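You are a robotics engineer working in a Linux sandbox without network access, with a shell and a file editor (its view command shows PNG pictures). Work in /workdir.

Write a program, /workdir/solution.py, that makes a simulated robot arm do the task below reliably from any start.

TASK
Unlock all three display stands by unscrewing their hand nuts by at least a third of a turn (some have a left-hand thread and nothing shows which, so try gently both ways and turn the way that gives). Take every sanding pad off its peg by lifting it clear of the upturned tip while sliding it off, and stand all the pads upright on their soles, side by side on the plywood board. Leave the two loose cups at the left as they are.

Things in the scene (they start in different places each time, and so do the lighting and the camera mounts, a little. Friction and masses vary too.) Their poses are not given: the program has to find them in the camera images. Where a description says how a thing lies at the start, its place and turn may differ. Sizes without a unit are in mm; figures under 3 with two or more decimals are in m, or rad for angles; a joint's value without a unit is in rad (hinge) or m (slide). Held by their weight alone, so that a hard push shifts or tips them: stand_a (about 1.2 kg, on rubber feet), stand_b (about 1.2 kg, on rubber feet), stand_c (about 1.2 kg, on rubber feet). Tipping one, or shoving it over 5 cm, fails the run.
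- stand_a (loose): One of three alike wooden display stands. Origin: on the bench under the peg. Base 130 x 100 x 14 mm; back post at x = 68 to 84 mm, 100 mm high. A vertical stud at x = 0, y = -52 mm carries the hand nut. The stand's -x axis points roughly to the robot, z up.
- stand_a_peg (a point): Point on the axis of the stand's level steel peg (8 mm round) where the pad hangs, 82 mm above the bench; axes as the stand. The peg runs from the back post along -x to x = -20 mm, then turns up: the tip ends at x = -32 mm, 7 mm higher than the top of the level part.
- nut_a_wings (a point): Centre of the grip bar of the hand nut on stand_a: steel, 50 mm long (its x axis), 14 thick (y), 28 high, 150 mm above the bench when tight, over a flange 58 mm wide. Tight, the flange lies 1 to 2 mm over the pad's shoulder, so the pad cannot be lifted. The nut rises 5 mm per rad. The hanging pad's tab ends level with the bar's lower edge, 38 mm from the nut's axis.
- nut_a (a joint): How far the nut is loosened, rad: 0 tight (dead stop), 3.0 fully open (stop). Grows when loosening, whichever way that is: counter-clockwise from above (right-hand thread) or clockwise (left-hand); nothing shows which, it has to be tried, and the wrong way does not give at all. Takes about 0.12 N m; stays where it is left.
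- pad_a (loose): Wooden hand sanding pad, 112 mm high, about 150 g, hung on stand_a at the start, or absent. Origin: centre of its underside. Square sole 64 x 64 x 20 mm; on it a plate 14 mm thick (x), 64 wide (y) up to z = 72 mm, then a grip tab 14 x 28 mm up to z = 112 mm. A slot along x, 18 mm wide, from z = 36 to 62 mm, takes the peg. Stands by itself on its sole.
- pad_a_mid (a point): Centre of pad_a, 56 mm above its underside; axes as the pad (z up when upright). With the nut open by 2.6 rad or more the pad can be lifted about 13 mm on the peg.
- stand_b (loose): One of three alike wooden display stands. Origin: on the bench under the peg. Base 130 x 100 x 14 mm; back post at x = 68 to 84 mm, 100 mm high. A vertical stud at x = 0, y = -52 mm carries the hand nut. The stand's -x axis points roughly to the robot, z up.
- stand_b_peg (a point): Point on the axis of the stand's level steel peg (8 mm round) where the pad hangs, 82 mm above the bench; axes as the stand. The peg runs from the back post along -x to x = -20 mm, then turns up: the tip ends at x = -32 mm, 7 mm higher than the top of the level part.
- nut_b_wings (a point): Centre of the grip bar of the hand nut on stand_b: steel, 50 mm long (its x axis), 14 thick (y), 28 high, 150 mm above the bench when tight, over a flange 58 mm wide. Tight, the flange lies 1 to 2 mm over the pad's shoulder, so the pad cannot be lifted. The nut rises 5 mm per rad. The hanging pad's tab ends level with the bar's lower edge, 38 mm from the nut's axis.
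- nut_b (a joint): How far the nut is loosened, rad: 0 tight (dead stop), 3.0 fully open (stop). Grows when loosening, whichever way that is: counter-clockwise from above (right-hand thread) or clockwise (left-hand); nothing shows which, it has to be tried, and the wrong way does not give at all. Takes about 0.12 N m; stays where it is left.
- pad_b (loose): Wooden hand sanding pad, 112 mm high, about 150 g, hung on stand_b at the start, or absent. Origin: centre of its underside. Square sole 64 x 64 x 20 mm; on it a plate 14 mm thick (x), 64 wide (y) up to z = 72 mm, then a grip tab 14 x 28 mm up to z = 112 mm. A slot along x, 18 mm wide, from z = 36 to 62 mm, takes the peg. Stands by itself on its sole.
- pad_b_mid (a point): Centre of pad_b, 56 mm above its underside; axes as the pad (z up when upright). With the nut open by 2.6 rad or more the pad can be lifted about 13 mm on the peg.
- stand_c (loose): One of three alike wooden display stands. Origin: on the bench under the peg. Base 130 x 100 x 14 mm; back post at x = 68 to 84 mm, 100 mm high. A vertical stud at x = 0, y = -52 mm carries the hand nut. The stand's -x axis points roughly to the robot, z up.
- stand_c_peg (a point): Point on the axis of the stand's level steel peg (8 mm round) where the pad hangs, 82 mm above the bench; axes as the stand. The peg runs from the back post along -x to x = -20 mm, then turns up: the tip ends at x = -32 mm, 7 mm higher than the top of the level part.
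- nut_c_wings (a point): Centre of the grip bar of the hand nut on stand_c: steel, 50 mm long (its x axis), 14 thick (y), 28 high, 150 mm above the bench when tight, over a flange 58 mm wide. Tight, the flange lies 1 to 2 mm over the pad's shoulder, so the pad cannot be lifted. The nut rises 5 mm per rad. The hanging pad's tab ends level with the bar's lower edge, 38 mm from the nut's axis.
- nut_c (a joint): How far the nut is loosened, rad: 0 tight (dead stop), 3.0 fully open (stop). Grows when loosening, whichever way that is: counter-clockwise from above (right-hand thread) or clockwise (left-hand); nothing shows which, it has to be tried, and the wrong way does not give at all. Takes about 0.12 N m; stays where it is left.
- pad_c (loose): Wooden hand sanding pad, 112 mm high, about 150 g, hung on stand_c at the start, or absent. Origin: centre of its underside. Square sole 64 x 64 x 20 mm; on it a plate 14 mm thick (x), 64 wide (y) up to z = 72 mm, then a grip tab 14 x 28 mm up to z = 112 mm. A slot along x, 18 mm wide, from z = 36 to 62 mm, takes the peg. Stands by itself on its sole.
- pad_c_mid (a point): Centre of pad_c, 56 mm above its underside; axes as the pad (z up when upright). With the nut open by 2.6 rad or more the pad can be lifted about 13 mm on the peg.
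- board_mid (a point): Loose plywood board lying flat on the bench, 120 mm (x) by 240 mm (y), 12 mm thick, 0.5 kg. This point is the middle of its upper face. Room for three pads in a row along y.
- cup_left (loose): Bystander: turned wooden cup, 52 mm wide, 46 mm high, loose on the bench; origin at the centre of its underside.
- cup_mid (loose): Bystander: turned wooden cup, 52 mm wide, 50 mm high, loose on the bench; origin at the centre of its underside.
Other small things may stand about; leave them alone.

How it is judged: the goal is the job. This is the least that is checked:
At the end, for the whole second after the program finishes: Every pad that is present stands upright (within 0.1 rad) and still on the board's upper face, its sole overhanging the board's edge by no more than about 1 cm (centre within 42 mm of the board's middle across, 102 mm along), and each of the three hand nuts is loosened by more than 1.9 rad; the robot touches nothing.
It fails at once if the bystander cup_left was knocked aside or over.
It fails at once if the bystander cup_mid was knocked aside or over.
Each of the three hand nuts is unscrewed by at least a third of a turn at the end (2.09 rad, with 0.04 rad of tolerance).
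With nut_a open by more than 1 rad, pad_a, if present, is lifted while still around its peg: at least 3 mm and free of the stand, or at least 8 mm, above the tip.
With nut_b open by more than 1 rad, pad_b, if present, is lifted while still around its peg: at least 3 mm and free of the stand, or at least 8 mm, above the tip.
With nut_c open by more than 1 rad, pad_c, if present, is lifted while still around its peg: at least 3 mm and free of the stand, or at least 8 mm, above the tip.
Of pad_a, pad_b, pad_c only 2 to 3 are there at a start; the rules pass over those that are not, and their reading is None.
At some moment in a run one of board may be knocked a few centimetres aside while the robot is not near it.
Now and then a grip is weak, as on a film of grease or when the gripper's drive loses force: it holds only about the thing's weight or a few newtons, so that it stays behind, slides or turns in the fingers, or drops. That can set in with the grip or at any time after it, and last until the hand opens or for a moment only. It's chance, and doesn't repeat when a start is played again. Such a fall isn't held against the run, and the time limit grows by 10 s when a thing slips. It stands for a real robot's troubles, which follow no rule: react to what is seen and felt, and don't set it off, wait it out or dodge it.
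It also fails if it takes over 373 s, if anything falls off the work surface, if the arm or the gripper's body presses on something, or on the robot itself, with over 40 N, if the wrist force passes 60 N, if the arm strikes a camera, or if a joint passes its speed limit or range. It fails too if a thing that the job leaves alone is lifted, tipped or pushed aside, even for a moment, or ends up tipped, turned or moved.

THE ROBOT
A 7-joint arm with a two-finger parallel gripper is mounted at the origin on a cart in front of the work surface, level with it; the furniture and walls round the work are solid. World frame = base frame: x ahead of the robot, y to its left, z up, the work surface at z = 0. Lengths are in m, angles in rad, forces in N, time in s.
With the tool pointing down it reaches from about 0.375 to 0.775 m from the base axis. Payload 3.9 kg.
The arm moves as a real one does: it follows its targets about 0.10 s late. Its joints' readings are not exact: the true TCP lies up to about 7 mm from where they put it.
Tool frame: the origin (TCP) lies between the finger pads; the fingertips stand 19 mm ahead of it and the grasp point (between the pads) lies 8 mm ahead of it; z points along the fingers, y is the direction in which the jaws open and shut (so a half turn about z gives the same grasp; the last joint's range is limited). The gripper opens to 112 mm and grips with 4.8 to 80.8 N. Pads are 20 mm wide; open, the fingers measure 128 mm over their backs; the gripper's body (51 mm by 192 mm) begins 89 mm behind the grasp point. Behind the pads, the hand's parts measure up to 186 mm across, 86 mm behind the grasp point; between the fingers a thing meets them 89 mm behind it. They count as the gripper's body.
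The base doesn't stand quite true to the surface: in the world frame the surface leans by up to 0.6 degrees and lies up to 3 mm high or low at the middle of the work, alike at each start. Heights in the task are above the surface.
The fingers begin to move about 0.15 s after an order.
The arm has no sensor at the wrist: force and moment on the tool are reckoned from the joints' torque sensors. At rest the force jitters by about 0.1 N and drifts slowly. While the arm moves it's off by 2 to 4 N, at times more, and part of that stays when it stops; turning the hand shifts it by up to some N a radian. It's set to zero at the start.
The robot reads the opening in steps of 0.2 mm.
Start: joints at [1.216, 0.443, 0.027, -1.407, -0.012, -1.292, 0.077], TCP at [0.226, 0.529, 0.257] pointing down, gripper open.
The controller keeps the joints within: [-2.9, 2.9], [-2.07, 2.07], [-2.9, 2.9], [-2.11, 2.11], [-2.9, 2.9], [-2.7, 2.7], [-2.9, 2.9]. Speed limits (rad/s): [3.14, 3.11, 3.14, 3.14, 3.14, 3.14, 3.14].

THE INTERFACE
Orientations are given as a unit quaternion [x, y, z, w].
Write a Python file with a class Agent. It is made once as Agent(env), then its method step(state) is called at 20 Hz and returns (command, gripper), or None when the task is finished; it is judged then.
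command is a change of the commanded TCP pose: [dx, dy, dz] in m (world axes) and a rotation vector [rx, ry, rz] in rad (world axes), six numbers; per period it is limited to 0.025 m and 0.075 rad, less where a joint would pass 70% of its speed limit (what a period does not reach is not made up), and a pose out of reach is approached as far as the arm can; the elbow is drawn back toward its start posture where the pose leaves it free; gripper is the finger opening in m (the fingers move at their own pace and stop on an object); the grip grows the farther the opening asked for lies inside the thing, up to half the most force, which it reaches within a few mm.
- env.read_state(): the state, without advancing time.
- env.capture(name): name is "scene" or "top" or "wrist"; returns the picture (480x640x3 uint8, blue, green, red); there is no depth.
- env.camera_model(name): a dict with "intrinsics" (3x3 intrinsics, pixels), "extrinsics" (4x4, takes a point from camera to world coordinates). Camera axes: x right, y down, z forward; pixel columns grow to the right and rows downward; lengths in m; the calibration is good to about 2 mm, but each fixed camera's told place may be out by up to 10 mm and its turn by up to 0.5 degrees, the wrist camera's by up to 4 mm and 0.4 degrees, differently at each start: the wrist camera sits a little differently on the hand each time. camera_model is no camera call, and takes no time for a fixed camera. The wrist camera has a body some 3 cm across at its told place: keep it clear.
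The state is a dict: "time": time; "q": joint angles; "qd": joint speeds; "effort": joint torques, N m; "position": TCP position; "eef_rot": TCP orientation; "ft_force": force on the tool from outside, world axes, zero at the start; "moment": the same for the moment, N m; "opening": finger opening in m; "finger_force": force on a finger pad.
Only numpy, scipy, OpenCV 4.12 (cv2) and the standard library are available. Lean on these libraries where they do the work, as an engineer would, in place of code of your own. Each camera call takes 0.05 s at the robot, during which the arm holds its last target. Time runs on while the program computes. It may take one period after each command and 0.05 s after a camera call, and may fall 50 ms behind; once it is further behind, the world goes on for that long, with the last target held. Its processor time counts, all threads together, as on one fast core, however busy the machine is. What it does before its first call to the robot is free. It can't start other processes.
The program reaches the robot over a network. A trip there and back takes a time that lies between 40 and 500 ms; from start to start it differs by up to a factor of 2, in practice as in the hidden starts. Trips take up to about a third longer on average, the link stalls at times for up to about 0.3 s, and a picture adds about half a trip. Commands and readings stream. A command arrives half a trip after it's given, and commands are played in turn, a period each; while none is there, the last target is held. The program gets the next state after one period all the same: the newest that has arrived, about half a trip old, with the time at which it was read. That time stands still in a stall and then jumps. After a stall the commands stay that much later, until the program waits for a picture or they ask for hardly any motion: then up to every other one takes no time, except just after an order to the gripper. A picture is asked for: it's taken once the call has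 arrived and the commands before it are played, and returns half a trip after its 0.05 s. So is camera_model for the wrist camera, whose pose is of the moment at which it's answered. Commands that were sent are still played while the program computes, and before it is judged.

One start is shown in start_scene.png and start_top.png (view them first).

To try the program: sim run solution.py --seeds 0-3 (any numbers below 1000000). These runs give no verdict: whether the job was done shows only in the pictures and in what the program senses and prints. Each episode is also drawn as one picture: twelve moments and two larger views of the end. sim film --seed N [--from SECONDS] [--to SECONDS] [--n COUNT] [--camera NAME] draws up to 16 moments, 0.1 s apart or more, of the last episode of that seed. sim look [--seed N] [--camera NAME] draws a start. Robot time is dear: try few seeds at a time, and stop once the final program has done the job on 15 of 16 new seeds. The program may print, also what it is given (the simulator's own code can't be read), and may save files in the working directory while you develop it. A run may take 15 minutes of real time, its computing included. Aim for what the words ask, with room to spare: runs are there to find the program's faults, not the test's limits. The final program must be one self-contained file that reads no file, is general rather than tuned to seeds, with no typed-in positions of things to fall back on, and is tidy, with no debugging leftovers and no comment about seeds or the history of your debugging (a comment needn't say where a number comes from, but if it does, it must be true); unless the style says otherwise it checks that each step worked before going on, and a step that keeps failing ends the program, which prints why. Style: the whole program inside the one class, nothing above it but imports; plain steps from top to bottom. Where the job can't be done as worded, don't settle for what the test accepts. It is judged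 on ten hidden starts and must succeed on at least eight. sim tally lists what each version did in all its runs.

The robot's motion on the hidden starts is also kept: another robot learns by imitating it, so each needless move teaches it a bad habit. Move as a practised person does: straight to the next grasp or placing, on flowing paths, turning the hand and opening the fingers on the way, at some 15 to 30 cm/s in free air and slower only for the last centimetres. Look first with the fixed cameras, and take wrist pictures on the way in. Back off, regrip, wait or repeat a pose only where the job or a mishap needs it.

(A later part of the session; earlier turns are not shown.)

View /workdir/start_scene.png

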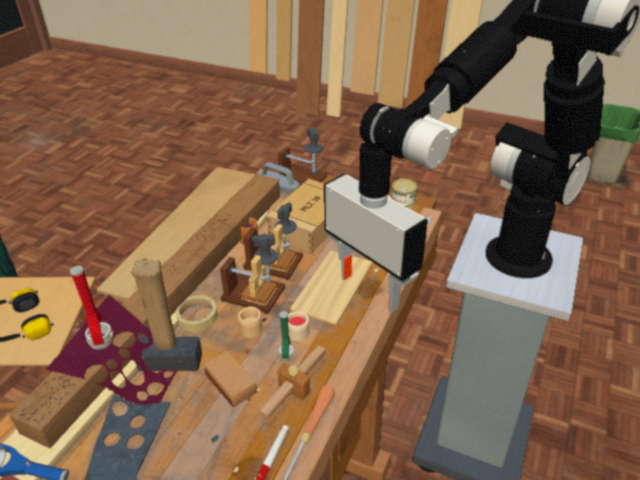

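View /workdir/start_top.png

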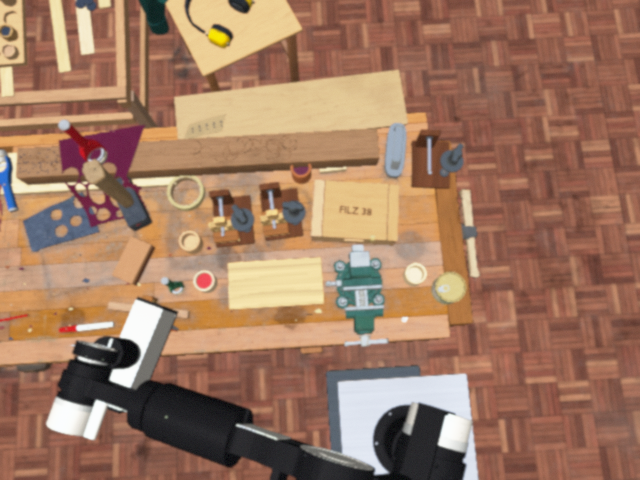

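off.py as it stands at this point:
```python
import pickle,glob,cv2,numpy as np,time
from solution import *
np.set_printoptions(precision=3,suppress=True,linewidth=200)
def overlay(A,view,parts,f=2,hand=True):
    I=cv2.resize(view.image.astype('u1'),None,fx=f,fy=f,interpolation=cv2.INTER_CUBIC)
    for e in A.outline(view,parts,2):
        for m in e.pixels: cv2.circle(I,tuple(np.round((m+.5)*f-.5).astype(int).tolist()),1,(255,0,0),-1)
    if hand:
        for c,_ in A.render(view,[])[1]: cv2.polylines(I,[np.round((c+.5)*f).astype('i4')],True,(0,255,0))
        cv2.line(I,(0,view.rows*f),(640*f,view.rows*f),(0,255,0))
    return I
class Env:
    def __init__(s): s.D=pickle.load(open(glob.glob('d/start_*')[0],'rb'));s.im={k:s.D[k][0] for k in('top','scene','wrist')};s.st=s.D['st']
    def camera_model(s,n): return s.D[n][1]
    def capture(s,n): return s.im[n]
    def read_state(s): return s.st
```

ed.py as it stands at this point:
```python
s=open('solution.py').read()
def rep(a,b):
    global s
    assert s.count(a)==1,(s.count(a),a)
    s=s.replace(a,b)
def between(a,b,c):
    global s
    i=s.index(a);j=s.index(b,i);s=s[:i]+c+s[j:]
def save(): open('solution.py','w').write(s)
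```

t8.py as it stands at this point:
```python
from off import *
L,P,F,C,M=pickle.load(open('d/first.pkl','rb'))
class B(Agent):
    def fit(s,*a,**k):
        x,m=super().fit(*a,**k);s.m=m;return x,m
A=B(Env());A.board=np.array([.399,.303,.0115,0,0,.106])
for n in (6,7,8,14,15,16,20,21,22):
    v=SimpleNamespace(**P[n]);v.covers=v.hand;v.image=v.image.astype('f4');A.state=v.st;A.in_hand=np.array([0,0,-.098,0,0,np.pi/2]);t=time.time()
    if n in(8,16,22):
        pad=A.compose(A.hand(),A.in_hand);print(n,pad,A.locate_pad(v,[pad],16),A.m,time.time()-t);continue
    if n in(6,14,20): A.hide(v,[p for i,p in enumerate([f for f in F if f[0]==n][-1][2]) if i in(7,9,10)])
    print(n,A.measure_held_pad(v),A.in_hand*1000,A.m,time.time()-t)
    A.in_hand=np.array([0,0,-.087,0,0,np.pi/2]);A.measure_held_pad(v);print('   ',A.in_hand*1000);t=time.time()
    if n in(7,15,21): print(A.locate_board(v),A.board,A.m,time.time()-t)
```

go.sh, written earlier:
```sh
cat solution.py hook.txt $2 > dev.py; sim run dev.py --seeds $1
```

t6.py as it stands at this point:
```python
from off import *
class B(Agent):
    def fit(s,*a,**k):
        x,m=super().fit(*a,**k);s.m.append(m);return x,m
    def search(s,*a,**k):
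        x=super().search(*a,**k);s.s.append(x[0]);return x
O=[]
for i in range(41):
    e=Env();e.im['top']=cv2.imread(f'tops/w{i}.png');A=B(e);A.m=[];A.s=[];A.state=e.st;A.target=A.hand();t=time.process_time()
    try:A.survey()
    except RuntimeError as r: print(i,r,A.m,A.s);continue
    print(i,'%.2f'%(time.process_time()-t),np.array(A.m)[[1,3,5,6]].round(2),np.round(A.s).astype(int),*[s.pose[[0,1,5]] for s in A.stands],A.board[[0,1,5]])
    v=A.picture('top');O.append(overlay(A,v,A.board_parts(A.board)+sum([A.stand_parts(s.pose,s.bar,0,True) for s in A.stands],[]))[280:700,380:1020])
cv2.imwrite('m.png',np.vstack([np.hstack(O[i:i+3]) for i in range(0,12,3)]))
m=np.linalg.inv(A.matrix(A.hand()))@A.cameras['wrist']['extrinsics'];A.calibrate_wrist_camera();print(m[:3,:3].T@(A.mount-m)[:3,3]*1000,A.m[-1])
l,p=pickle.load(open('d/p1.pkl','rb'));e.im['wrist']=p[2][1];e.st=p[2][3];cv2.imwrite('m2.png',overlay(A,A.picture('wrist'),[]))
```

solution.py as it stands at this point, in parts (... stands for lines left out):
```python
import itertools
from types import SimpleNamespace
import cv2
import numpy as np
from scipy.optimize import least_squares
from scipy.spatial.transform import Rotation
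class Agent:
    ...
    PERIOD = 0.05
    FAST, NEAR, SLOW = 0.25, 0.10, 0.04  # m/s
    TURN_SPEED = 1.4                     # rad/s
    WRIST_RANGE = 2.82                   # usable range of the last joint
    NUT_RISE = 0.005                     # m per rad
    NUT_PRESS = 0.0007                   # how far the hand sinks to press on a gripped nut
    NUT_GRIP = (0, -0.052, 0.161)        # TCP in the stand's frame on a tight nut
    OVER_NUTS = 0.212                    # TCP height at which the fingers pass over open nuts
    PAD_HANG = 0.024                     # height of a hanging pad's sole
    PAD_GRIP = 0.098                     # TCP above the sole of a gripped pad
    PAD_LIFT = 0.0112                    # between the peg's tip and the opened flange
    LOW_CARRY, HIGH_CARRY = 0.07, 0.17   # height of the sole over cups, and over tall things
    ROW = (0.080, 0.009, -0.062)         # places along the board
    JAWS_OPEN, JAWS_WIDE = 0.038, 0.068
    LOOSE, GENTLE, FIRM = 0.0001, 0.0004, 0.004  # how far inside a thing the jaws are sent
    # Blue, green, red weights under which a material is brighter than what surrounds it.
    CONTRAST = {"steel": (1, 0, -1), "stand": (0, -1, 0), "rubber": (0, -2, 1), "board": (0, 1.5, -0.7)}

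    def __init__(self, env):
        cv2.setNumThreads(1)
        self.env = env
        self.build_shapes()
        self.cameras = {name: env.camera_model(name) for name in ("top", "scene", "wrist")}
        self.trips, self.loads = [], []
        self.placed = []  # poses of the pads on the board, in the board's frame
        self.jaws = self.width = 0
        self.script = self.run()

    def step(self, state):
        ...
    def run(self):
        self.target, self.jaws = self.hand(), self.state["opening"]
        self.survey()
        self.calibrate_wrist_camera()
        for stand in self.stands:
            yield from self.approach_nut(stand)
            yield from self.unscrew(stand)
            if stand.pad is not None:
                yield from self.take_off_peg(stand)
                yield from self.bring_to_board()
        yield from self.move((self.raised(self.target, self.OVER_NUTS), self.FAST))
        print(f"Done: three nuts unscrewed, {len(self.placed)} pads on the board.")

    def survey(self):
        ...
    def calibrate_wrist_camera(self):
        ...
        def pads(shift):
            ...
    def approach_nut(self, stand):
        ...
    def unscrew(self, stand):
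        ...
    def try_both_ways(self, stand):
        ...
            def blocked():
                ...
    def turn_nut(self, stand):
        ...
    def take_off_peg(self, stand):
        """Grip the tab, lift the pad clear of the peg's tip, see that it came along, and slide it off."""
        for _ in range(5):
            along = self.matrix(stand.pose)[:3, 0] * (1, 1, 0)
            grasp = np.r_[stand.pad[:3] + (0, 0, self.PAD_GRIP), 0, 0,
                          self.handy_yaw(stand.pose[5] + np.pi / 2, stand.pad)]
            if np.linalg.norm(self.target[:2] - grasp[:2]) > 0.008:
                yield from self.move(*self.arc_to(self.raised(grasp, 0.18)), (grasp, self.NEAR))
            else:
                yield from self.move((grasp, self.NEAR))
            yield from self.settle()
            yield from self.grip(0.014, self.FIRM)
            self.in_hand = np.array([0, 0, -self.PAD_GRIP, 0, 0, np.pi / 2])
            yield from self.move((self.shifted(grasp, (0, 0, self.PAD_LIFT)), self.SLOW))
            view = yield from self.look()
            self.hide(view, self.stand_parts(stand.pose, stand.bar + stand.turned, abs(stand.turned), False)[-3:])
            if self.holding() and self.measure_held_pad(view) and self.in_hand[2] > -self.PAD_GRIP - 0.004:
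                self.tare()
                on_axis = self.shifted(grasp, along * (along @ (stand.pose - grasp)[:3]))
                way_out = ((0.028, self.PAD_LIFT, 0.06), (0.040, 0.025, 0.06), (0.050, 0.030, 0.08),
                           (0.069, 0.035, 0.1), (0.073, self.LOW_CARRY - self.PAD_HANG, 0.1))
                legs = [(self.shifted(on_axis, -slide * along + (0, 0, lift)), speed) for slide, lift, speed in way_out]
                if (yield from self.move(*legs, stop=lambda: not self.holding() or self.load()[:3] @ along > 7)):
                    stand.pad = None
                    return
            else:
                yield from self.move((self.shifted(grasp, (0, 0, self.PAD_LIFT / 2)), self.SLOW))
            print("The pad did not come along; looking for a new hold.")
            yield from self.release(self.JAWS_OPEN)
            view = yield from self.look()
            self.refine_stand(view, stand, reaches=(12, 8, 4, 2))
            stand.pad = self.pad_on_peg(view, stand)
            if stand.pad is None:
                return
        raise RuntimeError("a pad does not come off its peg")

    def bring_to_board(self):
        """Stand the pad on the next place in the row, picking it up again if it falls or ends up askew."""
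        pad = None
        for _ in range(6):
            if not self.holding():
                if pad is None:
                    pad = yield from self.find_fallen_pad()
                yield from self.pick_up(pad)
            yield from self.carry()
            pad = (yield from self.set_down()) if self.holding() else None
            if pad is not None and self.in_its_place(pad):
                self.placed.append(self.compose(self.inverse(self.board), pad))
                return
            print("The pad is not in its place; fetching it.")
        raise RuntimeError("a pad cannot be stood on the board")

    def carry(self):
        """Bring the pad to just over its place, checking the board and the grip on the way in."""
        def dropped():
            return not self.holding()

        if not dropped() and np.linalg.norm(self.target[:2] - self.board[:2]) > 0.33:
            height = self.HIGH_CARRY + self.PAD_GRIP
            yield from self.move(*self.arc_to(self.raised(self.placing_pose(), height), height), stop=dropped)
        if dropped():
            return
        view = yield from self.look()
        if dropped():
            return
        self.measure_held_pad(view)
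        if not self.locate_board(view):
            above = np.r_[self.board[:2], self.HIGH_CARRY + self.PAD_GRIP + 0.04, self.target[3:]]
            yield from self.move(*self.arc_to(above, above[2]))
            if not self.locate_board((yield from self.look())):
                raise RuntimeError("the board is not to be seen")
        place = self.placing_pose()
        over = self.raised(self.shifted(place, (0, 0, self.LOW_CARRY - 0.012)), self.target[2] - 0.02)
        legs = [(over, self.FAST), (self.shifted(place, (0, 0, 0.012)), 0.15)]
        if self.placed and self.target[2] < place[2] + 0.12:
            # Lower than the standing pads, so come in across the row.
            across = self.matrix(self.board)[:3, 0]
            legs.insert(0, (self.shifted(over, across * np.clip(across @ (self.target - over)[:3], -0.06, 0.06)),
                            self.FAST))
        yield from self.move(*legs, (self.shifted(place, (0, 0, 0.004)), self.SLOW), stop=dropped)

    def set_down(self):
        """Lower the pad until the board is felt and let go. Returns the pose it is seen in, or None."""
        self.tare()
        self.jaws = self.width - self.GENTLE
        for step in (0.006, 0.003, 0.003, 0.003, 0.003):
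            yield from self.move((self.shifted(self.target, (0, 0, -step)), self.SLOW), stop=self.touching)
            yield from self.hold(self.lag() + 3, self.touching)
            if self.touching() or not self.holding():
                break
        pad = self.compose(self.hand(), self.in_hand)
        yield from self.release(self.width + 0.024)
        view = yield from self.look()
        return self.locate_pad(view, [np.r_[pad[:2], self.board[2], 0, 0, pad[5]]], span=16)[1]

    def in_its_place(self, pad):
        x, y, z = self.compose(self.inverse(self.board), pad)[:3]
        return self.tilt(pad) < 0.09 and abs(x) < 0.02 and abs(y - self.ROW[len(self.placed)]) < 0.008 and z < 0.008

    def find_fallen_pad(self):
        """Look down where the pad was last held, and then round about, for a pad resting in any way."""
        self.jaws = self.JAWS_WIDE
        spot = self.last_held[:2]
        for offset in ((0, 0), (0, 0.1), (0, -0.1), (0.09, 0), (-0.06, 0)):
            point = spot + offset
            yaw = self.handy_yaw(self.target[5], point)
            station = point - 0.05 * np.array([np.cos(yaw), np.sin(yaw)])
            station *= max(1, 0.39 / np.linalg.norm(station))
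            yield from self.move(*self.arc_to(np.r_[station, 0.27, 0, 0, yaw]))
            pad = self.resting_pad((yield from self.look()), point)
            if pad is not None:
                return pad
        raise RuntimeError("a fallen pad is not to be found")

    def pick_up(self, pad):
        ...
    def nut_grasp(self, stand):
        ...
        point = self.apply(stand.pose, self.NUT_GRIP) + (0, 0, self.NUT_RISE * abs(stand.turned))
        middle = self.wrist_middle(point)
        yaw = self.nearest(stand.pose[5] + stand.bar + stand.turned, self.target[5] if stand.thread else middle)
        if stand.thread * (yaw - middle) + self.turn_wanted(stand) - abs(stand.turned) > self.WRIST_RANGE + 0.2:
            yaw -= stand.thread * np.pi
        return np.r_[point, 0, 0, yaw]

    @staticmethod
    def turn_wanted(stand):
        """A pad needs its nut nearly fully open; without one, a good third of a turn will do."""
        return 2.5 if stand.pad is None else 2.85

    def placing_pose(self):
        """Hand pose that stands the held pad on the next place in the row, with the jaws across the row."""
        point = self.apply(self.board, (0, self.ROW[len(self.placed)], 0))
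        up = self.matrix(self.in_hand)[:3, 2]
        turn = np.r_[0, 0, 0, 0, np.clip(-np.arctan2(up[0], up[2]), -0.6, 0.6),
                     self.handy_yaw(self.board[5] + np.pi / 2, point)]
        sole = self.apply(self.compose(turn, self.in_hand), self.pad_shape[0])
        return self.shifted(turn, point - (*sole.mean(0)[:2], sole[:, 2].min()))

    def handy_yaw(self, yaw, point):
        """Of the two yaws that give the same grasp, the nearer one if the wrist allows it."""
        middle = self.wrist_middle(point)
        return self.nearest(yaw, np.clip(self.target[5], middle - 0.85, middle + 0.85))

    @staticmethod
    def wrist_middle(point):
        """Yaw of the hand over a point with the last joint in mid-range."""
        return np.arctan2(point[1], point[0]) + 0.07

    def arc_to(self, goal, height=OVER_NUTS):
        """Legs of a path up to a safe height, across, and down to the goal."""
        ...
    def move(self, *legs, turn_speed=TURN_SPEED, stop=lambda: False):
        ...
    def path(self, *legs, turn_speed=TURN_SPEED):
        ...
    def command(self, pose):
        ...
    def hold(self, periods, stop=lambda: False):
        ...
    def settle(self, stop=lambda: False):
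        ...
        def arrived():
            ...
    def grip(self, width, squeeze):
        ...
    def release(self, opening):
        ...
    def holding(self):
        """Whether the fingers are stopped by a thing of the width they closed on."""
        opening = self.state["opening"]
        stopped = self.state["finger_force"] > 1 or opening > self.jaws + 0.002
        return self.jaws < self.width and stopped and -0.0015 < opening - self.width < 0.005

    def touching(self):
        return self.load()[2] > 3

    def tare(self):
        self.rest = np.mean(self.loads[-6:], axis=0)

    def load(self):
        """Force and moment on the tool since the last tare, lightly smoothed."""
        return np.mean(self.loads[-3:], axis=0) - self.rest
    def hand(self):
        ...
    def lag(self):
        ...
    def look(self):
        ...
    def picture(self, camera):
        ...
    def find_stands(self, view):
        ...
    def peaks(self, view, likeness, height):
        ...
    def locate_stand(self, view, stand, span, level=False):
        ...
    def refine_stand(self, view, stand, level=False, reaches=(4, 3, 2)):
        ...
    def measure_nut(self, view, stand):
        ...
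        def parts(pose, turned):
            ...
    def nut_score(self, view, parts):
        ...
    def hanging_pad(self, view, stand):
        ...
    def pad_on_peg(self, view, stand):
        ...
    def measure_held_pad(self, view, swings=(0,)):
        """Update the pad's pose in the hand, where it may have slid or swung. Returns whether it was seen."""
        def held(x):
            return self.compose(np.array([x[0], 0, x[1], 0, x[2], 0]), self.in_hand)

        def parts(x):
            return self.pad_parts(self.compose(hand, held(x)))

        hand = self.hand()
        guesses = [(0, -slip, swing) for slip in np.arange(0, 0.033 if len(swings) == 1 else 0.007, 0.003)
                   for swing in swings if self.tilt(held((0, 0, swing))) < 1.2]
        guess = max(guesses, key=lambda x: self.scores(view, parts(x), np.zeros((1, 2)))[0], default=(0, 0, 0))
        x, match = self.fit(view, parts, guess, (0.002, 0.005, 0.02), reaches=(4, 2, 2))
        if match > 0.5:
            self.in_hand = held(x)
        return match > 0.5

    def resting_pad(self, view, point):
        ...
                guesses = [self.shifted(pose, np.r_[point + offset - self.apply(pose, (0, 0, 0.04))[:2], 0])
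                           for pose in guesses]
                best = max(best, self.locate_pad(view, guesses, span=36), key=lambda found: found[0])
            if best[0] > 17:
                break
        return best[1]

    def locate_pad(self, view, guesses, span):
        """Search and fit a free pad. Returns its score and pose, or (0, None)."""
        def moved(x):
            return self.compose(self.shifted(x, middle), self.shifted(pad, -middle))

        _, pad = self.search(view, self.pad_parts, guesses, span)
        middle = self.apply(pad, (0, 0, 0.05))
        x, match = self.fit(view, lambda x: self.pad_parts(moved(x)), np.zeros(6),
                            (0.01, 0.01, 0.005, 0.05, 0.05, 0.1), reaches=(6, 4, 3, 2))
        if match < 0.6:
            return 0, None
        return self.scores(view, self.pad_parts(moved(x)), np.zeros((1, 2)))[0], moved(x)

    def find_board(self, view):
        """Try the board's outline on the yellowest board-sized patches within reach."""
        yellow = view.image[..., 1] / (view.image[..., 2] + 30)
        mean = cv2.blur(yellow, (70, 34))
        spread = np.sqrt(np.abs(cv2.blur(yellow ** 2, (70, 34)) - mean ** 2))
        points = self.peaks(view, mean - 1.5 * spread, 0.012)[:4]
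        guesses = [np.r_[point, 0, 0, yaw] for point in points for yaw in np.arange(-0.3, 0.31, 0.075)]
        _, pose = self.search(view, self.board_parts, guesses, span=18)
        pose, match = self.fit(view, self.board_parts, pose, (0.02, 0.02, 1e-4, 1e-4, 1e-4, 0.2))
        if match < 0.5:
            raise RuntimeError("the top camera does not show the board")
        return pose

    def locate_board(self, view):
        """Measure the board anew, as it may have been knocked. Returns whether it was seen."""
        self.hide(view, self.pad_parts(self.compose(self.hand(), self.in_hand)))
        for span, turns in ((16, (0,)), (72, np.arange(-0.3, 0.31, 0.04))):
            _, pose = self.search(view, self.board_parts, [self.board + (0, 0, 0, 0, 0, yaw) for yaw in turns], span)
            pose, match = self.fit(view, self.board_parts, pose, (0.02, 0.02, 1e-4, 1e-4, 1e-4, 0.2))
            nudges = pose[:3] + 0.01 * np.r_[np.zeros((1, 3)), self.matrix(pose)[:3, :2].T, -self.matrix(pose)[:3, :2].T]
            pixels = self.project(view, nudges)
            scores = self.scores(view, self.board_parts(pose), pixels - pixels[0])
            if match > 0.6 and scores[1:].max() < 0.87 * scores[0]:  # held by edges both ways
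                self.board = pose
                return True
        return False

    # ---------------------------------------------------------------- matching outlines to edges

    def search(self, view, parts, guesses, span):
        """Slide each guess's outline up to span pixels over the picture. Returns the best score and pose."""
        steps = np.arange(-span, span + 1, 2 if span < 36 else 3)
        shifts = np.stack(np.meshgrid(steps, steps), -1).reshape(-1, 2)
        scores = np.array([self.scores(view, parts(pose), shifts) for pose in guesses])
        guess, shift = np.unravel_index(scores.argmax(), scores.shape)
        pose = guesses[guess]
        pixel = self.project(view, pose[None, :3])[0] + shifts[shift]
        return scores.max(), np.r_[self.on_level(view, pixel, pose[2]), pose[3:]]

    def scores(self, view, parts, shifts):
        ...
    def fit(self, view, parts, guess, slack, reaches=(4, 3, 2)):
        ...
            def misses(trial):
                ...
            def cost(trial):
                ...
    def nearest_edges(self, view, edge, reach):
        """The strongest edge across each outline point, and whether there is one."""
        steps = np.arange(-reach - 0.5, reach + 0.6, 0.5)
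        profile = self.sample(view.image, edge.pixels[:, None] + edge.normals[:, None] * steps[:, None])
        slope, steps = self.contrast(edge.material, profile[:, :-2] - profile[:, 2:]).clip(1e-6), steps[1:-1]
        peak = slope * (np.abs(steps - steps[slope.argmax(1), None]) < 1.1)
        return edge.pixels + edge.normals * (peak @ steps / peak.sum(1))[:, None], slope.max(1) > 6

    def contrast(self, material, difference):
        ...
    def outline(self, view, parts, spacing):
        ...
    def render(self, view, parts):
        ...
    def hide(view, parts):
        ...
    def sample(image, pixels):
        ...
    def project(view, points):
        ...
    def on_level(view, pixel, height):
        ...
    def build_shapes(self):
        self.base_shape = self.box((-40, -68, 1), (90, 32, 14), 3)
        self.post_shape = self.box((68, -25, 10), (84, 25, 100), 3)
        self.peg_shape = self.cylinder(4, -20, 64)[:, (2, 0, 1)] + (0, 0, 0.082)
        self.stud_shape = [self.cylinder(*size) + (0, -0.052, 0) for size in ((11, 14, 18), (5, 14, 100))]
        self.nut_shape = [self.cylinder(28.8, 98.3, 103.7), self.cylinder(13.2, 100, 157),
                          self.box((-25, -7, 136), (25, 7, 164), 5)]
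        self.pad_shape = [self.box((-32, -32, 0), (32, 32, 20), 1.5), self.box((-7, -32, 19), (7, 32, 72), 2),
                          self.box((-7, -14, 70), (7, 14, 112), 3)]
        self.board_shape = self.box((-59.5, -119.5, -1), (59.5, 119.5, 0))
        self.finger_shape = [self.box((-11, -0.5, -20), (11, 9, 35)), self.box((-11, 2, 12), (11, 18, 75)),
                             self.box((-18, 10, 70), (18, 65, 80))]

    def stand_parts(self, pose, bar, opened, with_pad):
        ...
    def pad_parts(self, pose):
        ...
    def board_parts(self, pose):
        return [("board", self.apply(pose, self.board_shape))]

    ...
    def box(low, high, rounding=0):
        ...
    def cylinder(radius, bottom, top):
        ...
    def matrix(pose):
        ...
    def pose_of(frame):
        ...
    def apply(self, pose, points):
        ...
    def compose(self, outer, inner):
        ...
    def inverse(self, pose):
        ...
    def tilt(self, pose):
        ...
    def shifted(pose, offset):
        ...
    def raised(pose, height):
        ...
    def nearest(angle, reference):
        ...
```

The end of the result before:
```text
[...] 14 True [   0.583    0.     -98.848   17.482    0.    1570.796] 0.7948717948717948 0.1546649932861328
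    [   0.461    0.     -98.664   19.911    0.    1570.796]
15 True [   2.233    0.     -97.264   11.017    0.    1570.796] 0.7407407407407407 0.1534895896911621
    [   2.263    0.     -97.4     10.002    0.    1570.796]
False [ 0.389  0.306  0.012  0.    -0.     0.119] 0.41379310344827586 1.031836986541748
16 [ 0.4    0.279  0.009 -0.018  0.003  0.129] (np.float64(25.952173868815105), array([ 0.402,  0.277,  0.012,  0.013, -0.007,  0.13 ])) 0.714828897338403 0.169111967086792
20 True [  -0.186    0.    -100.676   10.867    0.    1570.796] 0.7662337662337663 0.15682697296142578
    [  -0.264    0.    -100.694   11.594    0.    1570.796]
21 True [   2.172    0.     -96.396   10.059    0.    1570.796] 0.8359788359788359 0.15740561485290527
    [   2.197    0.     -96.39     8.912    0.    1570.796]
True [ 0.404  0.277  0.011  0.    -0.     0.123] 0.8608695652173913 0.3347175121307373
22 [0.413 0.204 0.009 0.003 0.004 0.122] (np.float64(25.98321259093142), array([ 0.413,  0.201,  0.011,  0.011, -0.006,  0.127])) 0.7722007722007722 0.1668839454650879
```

```bash
cd /workdir; cat > t9.py <<'E'
from off import *
L,P,F,C,M=pickle.load(open('d/first.pkl','rb'))
A=Agent(Env())
def V(n):
    v=SimpleNamespace(**P[n]);v.covers=v.hand;v.image=v.image.astype('f4');A.state=v.st;return v
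O=[]
for n in (8,16,22):
    v=V(n);pad=A.compose(A.hand(),np.array([0,0,-.098,0,0,np.pi/2]));pad=A.locate_pad(v,[pad],16)[1]
    O.append(overlay(A,v,A.pad_parts(pad),6,False)[200*6:355*6,240*6:350*6])
v=V(15);A.hide(v,A.pad_parts(A.compose(A.hand(),np.array([0,0,-.098,0,0,np.pi/2]))));I=overlay(A,v,A.board_parts(np.array([.402,.279,.0115,0,0,.127])))[:740]
cv2.imwrite('m.png',np.vstack([np.hstack(O),np.pad(I,((0,0),(0,700),(0,0)))]))
E
python3 t9.py
```

View /workdir/m.png

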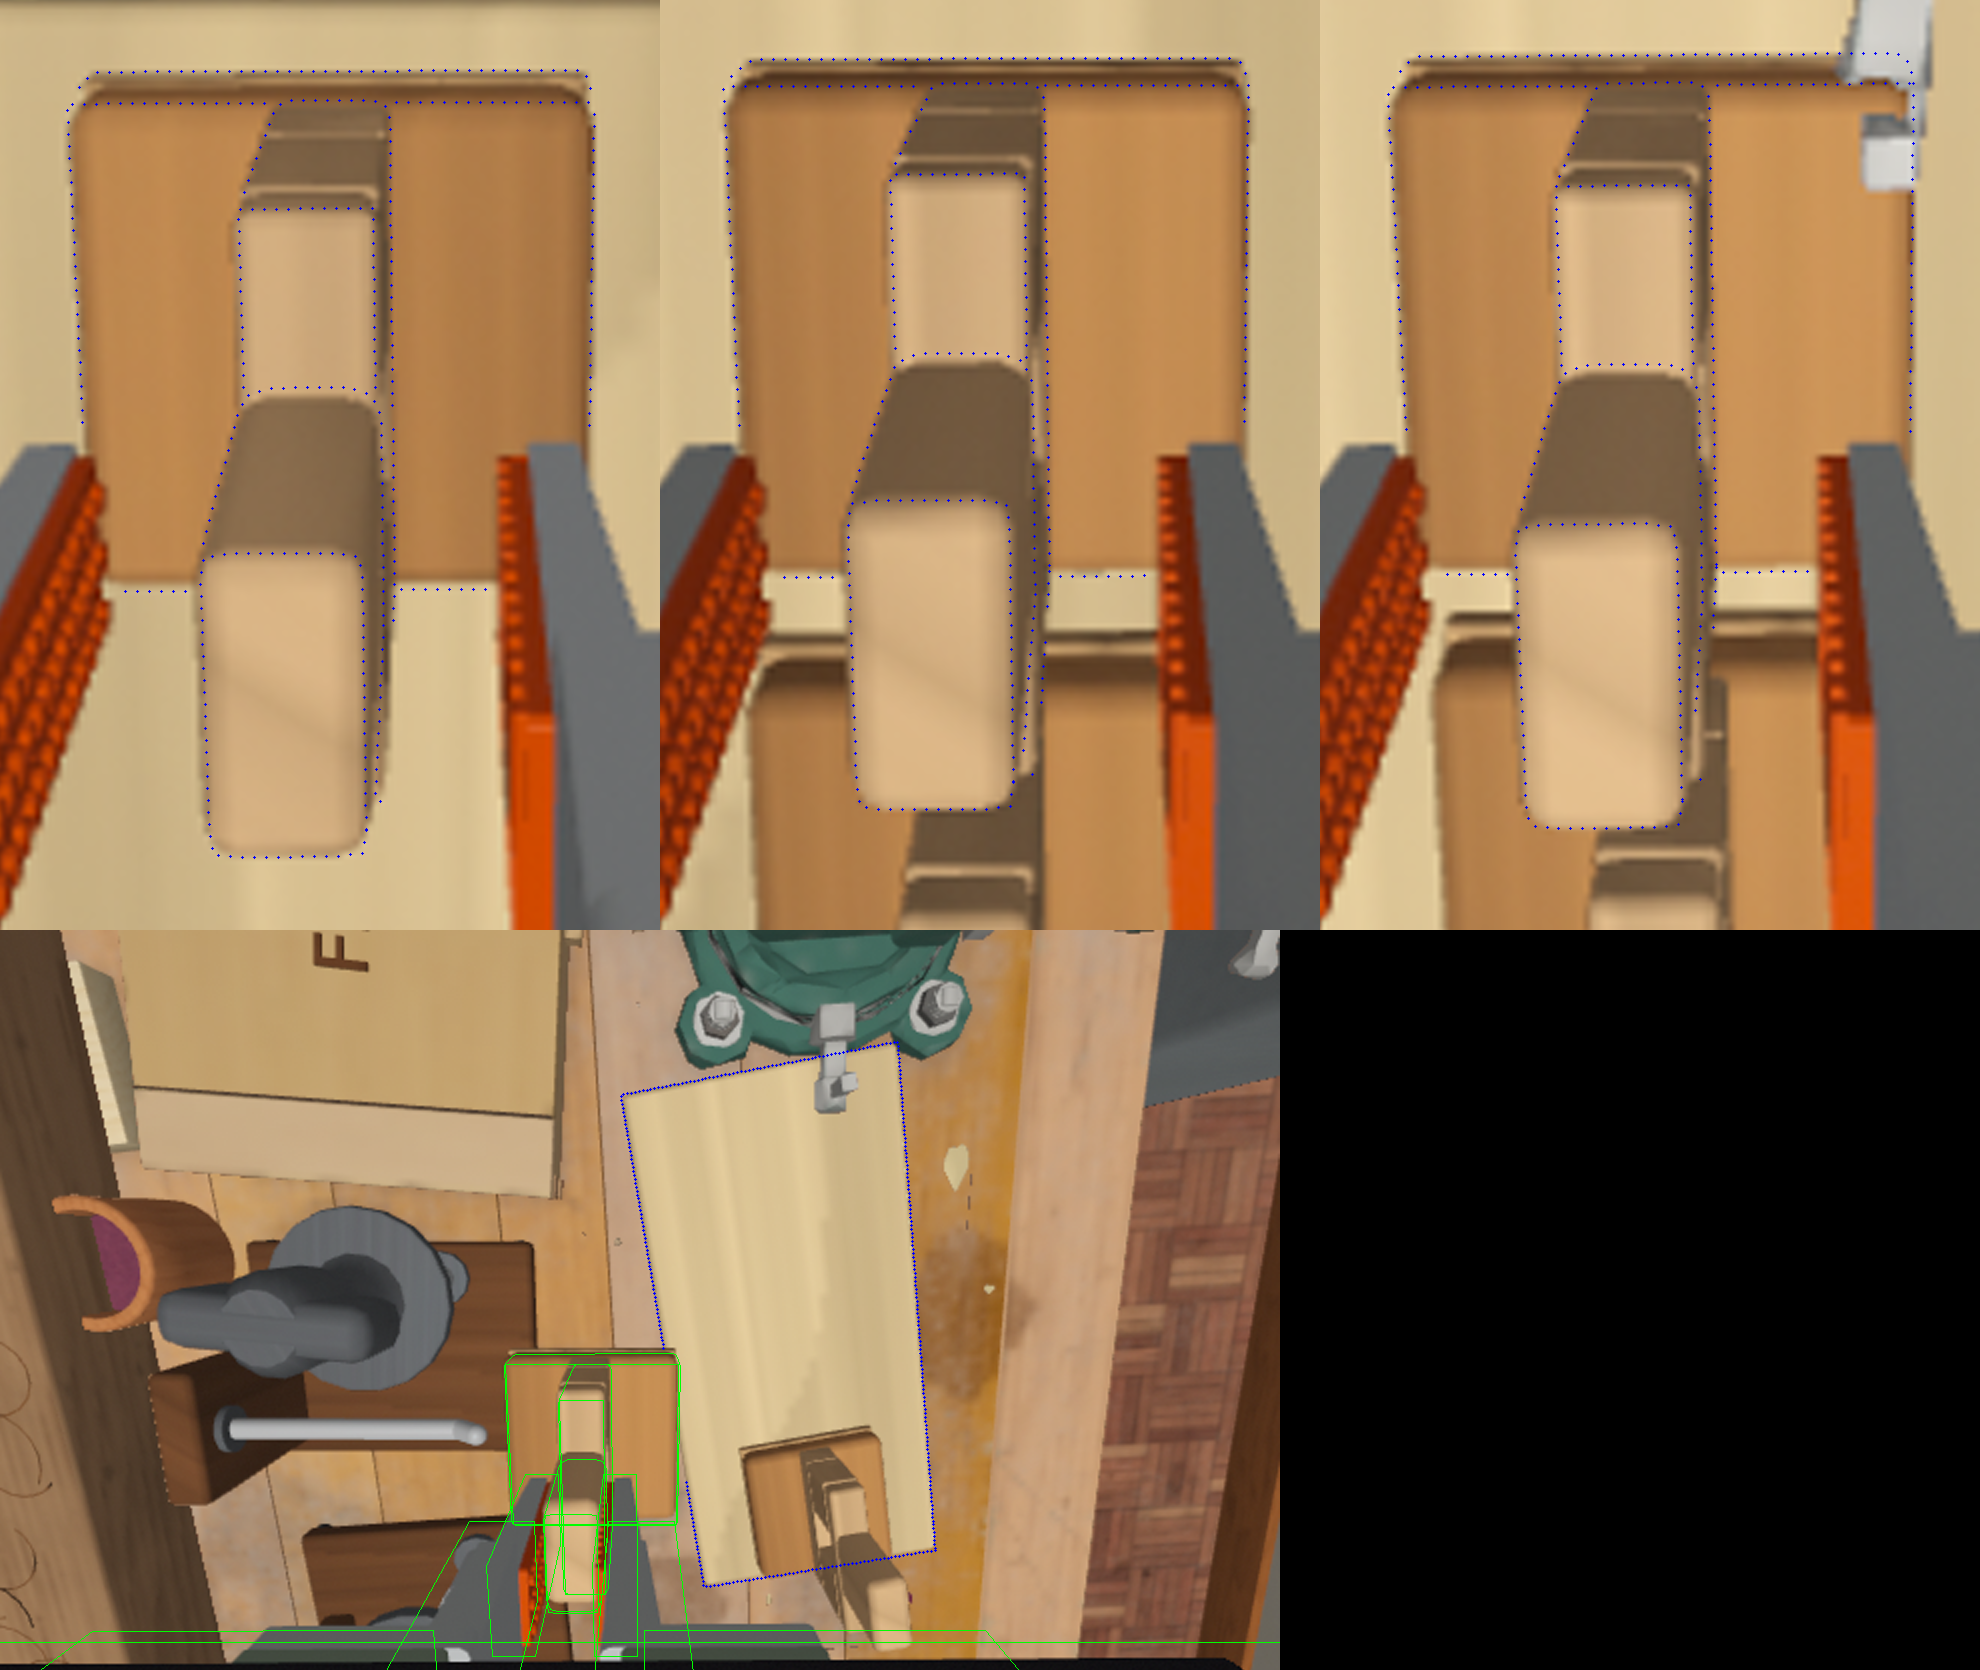

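```bash
cd /workdir; python3 - <<'E'
from ed import *
import ed
between("    def search(","    def fit(",'''    def search(self, view, parts, guesses, span, step=0.002):
        """Try each guessed pose up to span away over the bench. Returns the best score and pose."""
        steps = np.arange(-span, span + step / 2, step)
        shifts = np.stack(np.meshgrid(steps, steps, 0), -1).reshape(-1, 3)
        scores = np.array([self.scores(view, parts(pose), shifts) for pose in guesses])
        guess, shift = np.unravel_index(scores.argmax(), scores.shape)
        return scores.max(), self.shifted(guesses[guess], shifts[shift])

    def scores(self, view, parts, shifts=((0, 0, 0),)):
        """Mean contrast across the outline, for each shift of the parts."""
        to_rays = view.place[:3, :3] @ view.lens.T
        total, count = np.zeros(len(shifts)), 10
        for edge in self.outline(view, parts, spacing=5):
            points = edge.blend @ parts[edge.part][1] - view.place[:3, 3]
            u, v, depth = np.float32(points @ to_rays).T[:, :, None] + np.float32(shifts @ to_rays).T[:, None]
            inner, outer = (cv2.remap(view.image, u / depth + across[:, :1], v / depth + across[:, 1:], cv2.INTER_NEAREST,
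                                      borderMode=cv2.BORDER_REPLICATE) for across in (-2 * edge.normals, 2 * edge.normals))
            total += np.clip(self.contrast(edge.material, inner - outer), -30, 30).sum(0)
            count += len(points)
        return total / count

''')
between("    @staticmethod\n    def sample","    @staticmethod\n    def project","")
rep("        profile = self.sample(view.image, edge.pixels[:, None] + edge.normals[:, None] * steps[:, None])\n","""        across = np.float32(edge.pixels[:, None] + edge.normals[:, None] * steps[:, None])
        profile = cv2.remap(view.image, across, None, cv2.INTER_LINEAR, borderMode=cv2.BORDER_REPLICATE)
""")
ed.s=ed.s.replace(", np.zeros((1, 2)))[0]",")[0]").replace("span=30","span=0.03").replace("span=12","span=0.028, step=0.004").replace("span=2,","span=0.004,").replace("span=16","span=0.012").replace("span=10","span=0.008").replace("span=36","span=0.042, step=0.003").replace("span=18","span=0.044, step=0.004")
between("    def locate_board","    # ---------------------------------------------------------------- matching",'''    def locate_board(self, view):
        """Measure the board and the pads on it anew, as a knock shifts both. Returns whether it was seen."""
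        for span, turns in ((0.015, (0,)), (0.069, np.arange(-0.25, 0.26, 0.05))):
            guesses = [self.board + (0, 0, 0, 0, 0, turn) for turn in turns]
            _, pose = self.search(view, self.board_parts, guesses, span, step=0.003)
            pose, match = self.fit(view, self.board_parts, pose, self.FLAT)
            axes = self.matrix(pose)[:3, :2].T
            scores = self.scores(view, self.board_parts(pose), 0.01 * np.r_[np.zeros((1, 3)), axes, -axes])
            if match > 0.6 and scores[1:].max() < 0.9 * scores[0]:  # edges pin it down both ways
                break
        else:
            return False
        knocked = np.abs(self.board_parts(pose)[0][1] - self.board_parts(self.board)[0][1]).max() > 0.006
        self.board = pose
        if knocked:
            for place, pad in self.placed.items():
                _, seen = self.locate_pad(view, [self.compose(pose, pad)], span=0.034)
                if seen is not None:
                    self.placed[place] = self.compose(self.inverse(pose), seen)
        return True

''')
rep("(0.02, 0.02, 1e-4, 1e-4, 1e-4, 0.2)","self.FLAT")
rep("    # Blue, green, red","    FLAT = (0.02, 0.02, 1e-4, 1e-4, 1e-4, 0.2)   # slack in the fit of a thing lying flat\n    # Blue, green, red")
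rep("def locate_pad(self, view, guesses, span)","def locate_pad(self, view, guesses, span, step=0.002)");rep("self.pad_parts, guesses, span)","self.pad_parts, guesses, span, step)")
rep("(0.080, 0.009, -0.062)","(0.073, 0.002, -0.069)")
rep("self.placed = []  # poses of the pads on the board, in the board's frame","self.placed = {}  # place in the row: pose of its pad in the board's frame")
rep("""                yield from self.bring_to_board()
""","""                yield from self.bring_to_board(self.ROW[len(self.placed)])
        yield from self.tidy_row()
""")
between("    def bring_to_board","        def dropped",'''    def bring_to_board(self, place, pad=None):
        """Stand a pad on its place in the row, picking it up again if it falls or ends up askew."""
        for _ in range(6):
            if not self.holding():
                if pad is None:
                    pad = yield from self.find_fallen_pad()
                yield from self.pick_up(pad)
            yield from self.carry(place)
            pad = (yield from self.set_down()) if self.holding() else None
            if pad is not None:
                on_board = self.compose(self.inverse(self.board), pad)
                miss = np.abs(on_board[:3] - self.free_spot(place))
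                if self.tilt(pad) < 0.09 and np.all(miss < (0.02, 0.012, 0.008)):
                    self.placed[place] = on_board
                    return
            print("The pad is not in its place; fetching it.")
        raise RuntimeError("a pad cannot be stood on the board")

    def tidy_row(self):
        """Put back any pad that a knock on the board has slid near the edge."""
        if not self.near_board() and np.linalg.norm(self.find_board(self.picture("top"))[:2] - self.board[:2]) > 0.025:
            yield from self.view_board()
        slid = {place: pad[:2] - (0, place) for place, pad in self.placed.items()}
        if np.any(np.abs(list(slid.values())) > (0.032, 0.021)):
            for place in sorted(slid, key=lambda place: place * sum(slid.values())[1]):
                yield from self.bring_to_board(place, self.compose(self.board, self.placed.pop(place)))

    def view_board(self):
        """Look at the whole board from high above it."""
        height = self.HIGH_CARRY + self.PAD_GRIP + 0.04
        above = np.r_[self.board[:2], height, 0, 0, self.handy_yaw(self.board[5] + np.pi / 2, self.board)]
        yield from self.move(*self.arc_to(above, height))
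        if not self.locate_board((yield from self.look())):
            raise RuntimeError("the board is not to be seen")

    def carry(self, place):
        """Bring the pad to just over its place, checking the board and the grip on the way in."""
''')
between("        if not dropped() and np","    def set_down",'''        if not dropped() and not self.near_board():
            height = self.HIGH_CARRY + self.PAD_GRIP
            yield from self.move(*self.arc_to(self.raised(self.placing_pose(place), height), height), stop=dropped)
        if dropped():
            return
        view = yield from self.look()
        if dropped():
            return
        self.measure_held_pad(view)
        self.hide(view, self.pad_parts(self.compose(self.hand(), self.in_hand)))
        if not self.locate_board(view):
            yield from self.view_board()
        down = self.placing_pose(place)
        over = self.raised(self.shifted(down, (0, 0, self.LOW_CARRY - 0.012)), self.target[2] - 0.015)
        way_in = [self.raised(self.target, over[2]), over]
        if self.placed and over[2] < down[2] + 0.12:  # lower than the standing pads: come in across the row
            across = self.matrix(self.board)[:3, 0]
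            way_in.insert(1, self.shifted(over, across * np.clip(across @ (self.target - over)[:3], -0.07, 0.07)))
        yield from self.move(*((pose, 0.2) for pose in way_in), (self.shifted(down, (0, 0, 0.014)), 0.15),
                             (self.shifted(down, (0, 0, -0.001)), 0.03), stop=dropped)

''')
between("        self.tare()\n        self.jaws = self.width","        pad = self.compose(self.hand(), self.in_hand)\n        yield from self.release(self.width",'''        self.tare(periods=14)
        self.jaws = self.width - 2 * self.GENTLE
        for _ in range(5):
            yield from self.hold(self.lag() + 4, self.touching)
            if self.touching() or not self.holding():
                break
            yield from self.move((self.shifted(self.target, (0, 0, -0.0025)), self.SLOW), stop=self.touching)
''')
rep("def tare(self):","def tare(self, periods=6):");rep("np.mean(self.loads[-6:]","np.median(self.loads[-periods:]")
between("    def in_its_place","    def find_fallen","")
rep("def placing_pose(self):",'''def near_board(self):
        return np.linalg.norm(self.target[:2] - self.board[:2]) < 0.27

    def free_spot(self, place):
        """A place in the row, in the board's frame, moved along if a neighbour has slid too close."""
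        y = place
        for other, pad in self.placed.items():
            y = min(y, pad[1] - 0.07) if other > place else max(y, pad[1] + 0.07)
        return np.array([0, y, 0])

    def placing_pose(self, place):''')
rep("on the next place in the row, with","on its place in the row, with");rep("(0, self.ROW[len(self.placed)], 0))","self.free_spot(place))")
between("        self.pad_shape =","        self.board_shape","""        self.pad_shape = [self.box((-31.6, -31.6, 0), (31.6, 31.6, 20), 1.5), self.box((-7, -32, 20), (7, 32, 72), 1.5),
                          self.box((-7, -14, 72), (7, 14, 112), 2)]
""")
rep("return self.jaws < self.width and","return 0 < self.jaws < self.width and") if 0 else None
save()
E
sed -i 's/\[pad\],16/[pad],.012/' t8.py t9.py; python3 t8.py;  python3 t6.py | cut -c1-32 | paste - - - -
```

```text
6 True [  -0.707    0.     -94.592   22.263    0.    1570.796] 0.6839080459770115 0.2035982608795166
    [  -0.958    0.     -95.061   23.849    0.    1570.796]
7 True [  -1.205    0.     -96.471   22.634    0.    1570.796] 0.6208791208791209 0.10195279121398926
    [  -1.082    0.     -96.597   20.353    0.    1570.796]
True [ 0.389  0.306  0.011  0.    -0.     0.12 ] 0.8924731182795699 0.02709341049194336
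8 [ 0.382  0.385  0.009 -0.006  0.006 -3.02 ] (np.float64(23.80562126565967), array([ 0.381,  0.386,  0.015,  0.005, -0.008, -3.02 ])) 0.7413127413127413 0.10430669784545898
14 True [   1.372    0.     -99.765    5.525    0.    1570.796] 0.6538461538461539 0.09842944145202637
    [   1.209    0.     -99.285    9.679    0.    1570.796]
15 True [   2.723    0.     -96.782    8.194    0.    1570.796] 0.7566137566137566 0.14919686317443848
    [   2.755    0.     -96.789    7.781    0.    1570.796]
False [ 0.389  0.306  0.011  0.    -0.     0.12 ] 0.5393700787401575 0.4261007308959961
16 [ 0.4    0.279  0.009 -0.018  0.003  0.129] (np.float64(25.383818840258048), array([ 0.402,  0.277,  0.012,  0.01 , -0.009,  0.129])) 0.7224334600760456 0.10520029067993164
20 True [   0.529    0.    -100.238    6.499    0.    1570.796] 0.76 0.1236562728881836
    [   0.351    0.     -99.965    9.775    0.    1570.796]
21 True [   2.516    0.     -96.315    6.649    0.    1570.796] 0.7777777777777778 0.11471247673034668
    [   2.754    0.     -95.324    6.131    0.    1570.796]
True [ 0.404  0.277  0.011  0.    -0.     0.123] 0.7050359712230215 0.22638845443725586
22 [0.413 0.204 0.009 0.003 0.004 0.122] (np.float64(25.067784109515344), array([ 0.413,  0.201,  0.012,  0.011, -0.008,  0.125])) 0.7374517374517374 0.19225645065307617
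0 1.21 [0.87 0.92 0.9  0.99] [23	1 1.65 [0.92 0.94 0.95 1.  ] [ 9	2 1.91 [0.9  0.89 0.95 1.  ] [ 7	3 1.46 [0.94 0.88 0.97 0.96] [ 6
4 1.38 [0.91 0.95 0.98 0.98] [ 6	5 1.63 [0.88 0.89 0.89 1.  ] [10	6 1.35 [0.87 0.9  0.96 0.95] [10	7 1.43 [0.96 0.95 0.87 1.  ] [ 7
8 0.88 [0.84 0.94 0.97 1.  ] [11	9 0.81 [0.9  0.89 0.93 0.98] [ 7	10 1.07 [0.94 0.86 0.97 1.  ] [1	11 1.24 [0.93 0.92 0.92 1.  ] [ 
12 1.28 [0.89 0.93 0.89 1.  ] [ 	13 1.22 [0.89 0.95 0.87 0.99] [2	14 1.12 [0.89 0.89 0.87 0.98] [1	15 1.30 [0.9  0.91 0.89 0.99] [ 
16 0.87 [0.96 0.89 0.88 1.  ] [ 	17 0.87 [0.98 0.96 0.95 0.99] [2	18 0.83 [0.9  0.91 0.9  1.  ] [ 	19 0.81 [0.91 0.92 0.93 0.99] [2
20 1.02 [0.89 0.92 0.93 1.  ] [2	21 1.39 [0.96 0.92 0.91 1.  ] [ 	22 1.37 [0.84 0.91 0.93 0.99] [ 	23 0.72 [0.91 0.93 0.94 1.  ] [2
24 1.08 [0.91 0.94 0.85 0.97] [ 	25 0.77 [0.97 0.98 0.92 0.97] [2	26 0.69 [0.86 0.86 0.9  0.98] [1	27 0.71 [0.95 0.93 0.91 1.  ] [ 
28 0.92 [0.88 0.95 0.88 0.97] [ 	29 1.06 [0.92 0.9  0.96 0.98] [2	30 1.09 [0.98 0.91 0.85 1.  ] [2	31 0.91 [0.94 0.92 0.86 0.99] [ 
32 0.77 [0.97 0.92 0.87 1.  ] [ 	33 0.71 [0.89 0.94 0.82 0.99] [2	34 0.83 [0.95 0.96 0.91 0.97] [ 	35 0.77 [0.93 0.99 0.96 1.  ] [ 
36 0.69 [0.94 0.89 0.93 0.99] [2	37 0.74 [0.95 0.95 0.88 1.  ] [ 	38 0.67 [0.95 0.82 0.89 1.  ] [ 	39 0.94 [0.89 0.9  0.96 0.99] [1
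40 0.92 [0.94 0.82 0.93 1.  ] [ 	[-1.216 -2.725  2.403] 0.9333333
```

```bash
cd /workdir; python3 - <<'E'
from ed import *
rep("(-59.5, -119.5, -1), (59.5, 119.5, 0)","(-59, -119, -1), (59, 119, 0)")
rep("""            pose, match = self.fit(view, self.board_parts, pose, self.FLAT)
            axes""","""            pose, match = self.fit(view, self.board_parts, pose, (0.02, 0.02, 0.001, 0.001, 0.001, 0.2))
            axes""")
rep("self.FLAT","(0.02, 0.02, 1e-4, 1e-4, 1e-4, 0.2)");between("    FLAT =","    # Blue","")
rep("        knocked = np","        pose[2:5] = self.board[2:5]\n        knocked = np")
rep("""        if match > 0.5:
            self.in_hand = held(x)
""","""        if match > 0.5 and np.any(np.abs(x) > (0.004, 0.005, 0.05)):
            self.in_hand = held(x)
""")
save()
E
python3 t8.py | grep '^[TF]'; time sh go.sh 1-4
```

```text
True [0.389 0.306 0.011 0.    0.    0.119] 0.9139784946236559 0.05221414566040039
True [0.401 0.279 0.011 0.    0.    0.128] 0.8571428571428571 0.2619516849517822
True [0.404 0.277 0.011 0.    0.    0.123] 0.781021897810219 0.0262758731842041
seed 1: ran (18.45 s, 1.77 s of it while the program computed)
  peaks (forces smoothed over 0.04 s; joint_speed as a share of its limit): {'wrist_N': 27.4, 'joint_speed': 0.42}
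  printed:
    ID 56218_19346
    0.6 #0 find_board [366.4 318.7  12.    0.    0.  -57.7] 1.00
    1.7 #1 calibrate_wrist_camera [-2.1  2.5  1.9] 0.95
    4.0 #2 locate_stand th0 [530.8 425.6  -0.7   7.6   2.   96.9 -85.6] 1.00
    7.5 #3 try_both_ways th0[  2.74   0.63 -12.05  -0.15] [528.6 422.    0.9 -15.9   1.9 156.5  -6.5] 0.96
    9.1 #4 try_both_ways th0[  0.27   1.63 -12.77   0.11] [526.9 422.6   1.4 -12.3  18.7 133.5 -81.8] 0.97
    12.3 #5 try_both_ways th0[-3.47 -3.58 -5.25  0.07] [ 523.6  423.3    1.9   -4.5   17.7  173.2 -169.8] 0.97
    Traceback (most recent call last):
      File "/workdir/dev.py", line 857, in step
        try:o=super().step(st)
              ~~~~~~~~~~~~^^^^
      File "/workdir/dev.py", line 51, in step
        return next(self.script, None)
      File "/workdir/dev.py", line 64, in run
        yield from self.unscrew(stand)
      File "/workdir/dev.py", line 121, in unscrew
        self.measure_nut(view, stand)
        ~~~~~~~~~~~~~~~~^^^^^^^^^^^^^
      File "/workdir/dev.py", line 520, in measure_nut
        _, stand.pose = self.search(view, lambda pose: parts(pose, stand.turned), guesses, span=8)
                        ~~~~~~~~~~~^^^^^^^^^^^^^^^^^^^^^^^^^^^^^^^^^^^^^^^^^^^^^^^^^^^^^^^^^^^^^^^
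      File "/workdir/dev.py", line 644, in search
        scores = np.array([self.scores(view, parts(pose), shifts) for pose in guesses])
                           ~~~~~~~~~~~^^^^^^^^^^^^^^^^^^^^^^^^^^^
      File "/workdir/dev.py", line 654, in scores
        u, v, depth = np.float32(points @ to_rays).T[:, :, None] + np.float32(shifts @ to_rays).T[:, None]
                                                                   ~~~~~~~~~~^^^^^^^^^^^^^^^^^^
    numpy._core._exceptions._ArrayMemoryError: Unable to allocate 733. MiB for an array with shape (64016001, 3) and data type float32
    
    lag 10
seed 2: stopped at 12.81 s: the program stopped with an error, or used up its computing time (12.81 s, 1.14 s of it while the program computed)
  peaks (forces smoothed over 0.04 s; joint_speed as a share of its limit): {'wrist_N': 30.85, 'joint_speed': 0.42}
seed 3: stopped at 14.62 s: the program stopped with an error, or used up its computing time (14.62 s, 0.76 s of it while the program computed)
  peaks (forces smoothed over 0.04 s; joint_speed as a share of its limit): {'wrist_N': 27.59, 'joint_speed': 0.42}
seed 4: ran (18.18 s, 1.49 s of it while the program computed)
  peaks (forces smoothed over 0.04 s; joint_speed as a share of its limit): {'wrist_N': 22.24, 'joint_speed': 0.42}
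  printed:
    ID 56218_19347
    0.6 #0 find_board [354.2 297.1  12.    0.   -0.  -93.8] 0.98
    1.7 #1 calibrate_wrist_camera [ 0.2 -0.3 -1.6] 0.97
    4.0 #2 locate_stand th0 [515.7 429.7  -1.3   6.2   2.6 -16.1 103.8] 0.99
    7.5 #3 try_both_ways th0[  2.06  -1.75 -10.32  -0.11] [513.7 427.2   0.7 -12.9   1.7  34.6  12.7] 0.98
    9.1 #4 try_both_ways th0[  0.71   1.52 -12.04   0.1 ] [512.7 428.2   1.4  -9.3  13.4  16.5 -62.1] 0.99
    12.3 #5 try_both_ways th0[-2.43 -2.69 -4.11  0.16] [ 509.6  427.1    1.9   -3.3   17.4   49.  -140.8] 0.98
    Traceback (most recent call last):
      File "/workdir/dev.py", line 857, in step
        try:o=super().step(st)
              ~~~~~~~~~~~~^^^^
      File "/workdir/dev.py", line 51, in step
        return next(self.script, None)
      File "/workdir/dev.py", line 64, in run
        yield from self.unscrew(stand)
      File "/workdir/dev.py", line 121, in unscrew
        self.measure_nut(view, stand)
        ~~~~~~~~~~~~~~~~^^^^^^^^^^^^^
      File "/workdir/dev.py", line 520, in measure_nut
        _, stand.pose = self.search(view, lambda pose: parts(pose, stand.turned), guesses, span=8)
                        ~~~~~~~~~~~^^^^^^^^^^^^^^^^^^^^^^^^^^^^^^^^^^^^^^^^^^^^^^^^^^^^^^^^^^^^^^^
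      File "/workdir/dev.py", line 644, in search
        scores = np.array([self.scores(view, parts(pose), shifts) for pose in guesses])
                           ~~~~~~~~~~~^^^^^^^^^^^^^^^^^^^^^^^^^^^
      File "/workdir/dev.py", line 654, in scores
        u, v, depth = np.float32(points @ to_rays).T[:, :, None] + np.float32(shifts @ to_rays).T[:, None]
                                                                   ~~~~~~~~~~^^^^^^^^^^^^^^^^^^
    numpy._core._exceptions._ArrayMemoryError: Unable to allocate 733. MiB for an array with shape (64016001, 3) and data type float32
    
    lag 10
seed 1 drawn, picture: /workdir/pics/film_9_1.png
seed 2 drawn, picture: /workdir/pics/film_9_2.png
seed 3 drawn, picture: /workdir/pics/film_9_3.png
seed 4 drawn, picture: /workdir/pics/film_9_4.png
4 run

real	1m8.336s
user	0m0.022s
sys	0m0.027s
```

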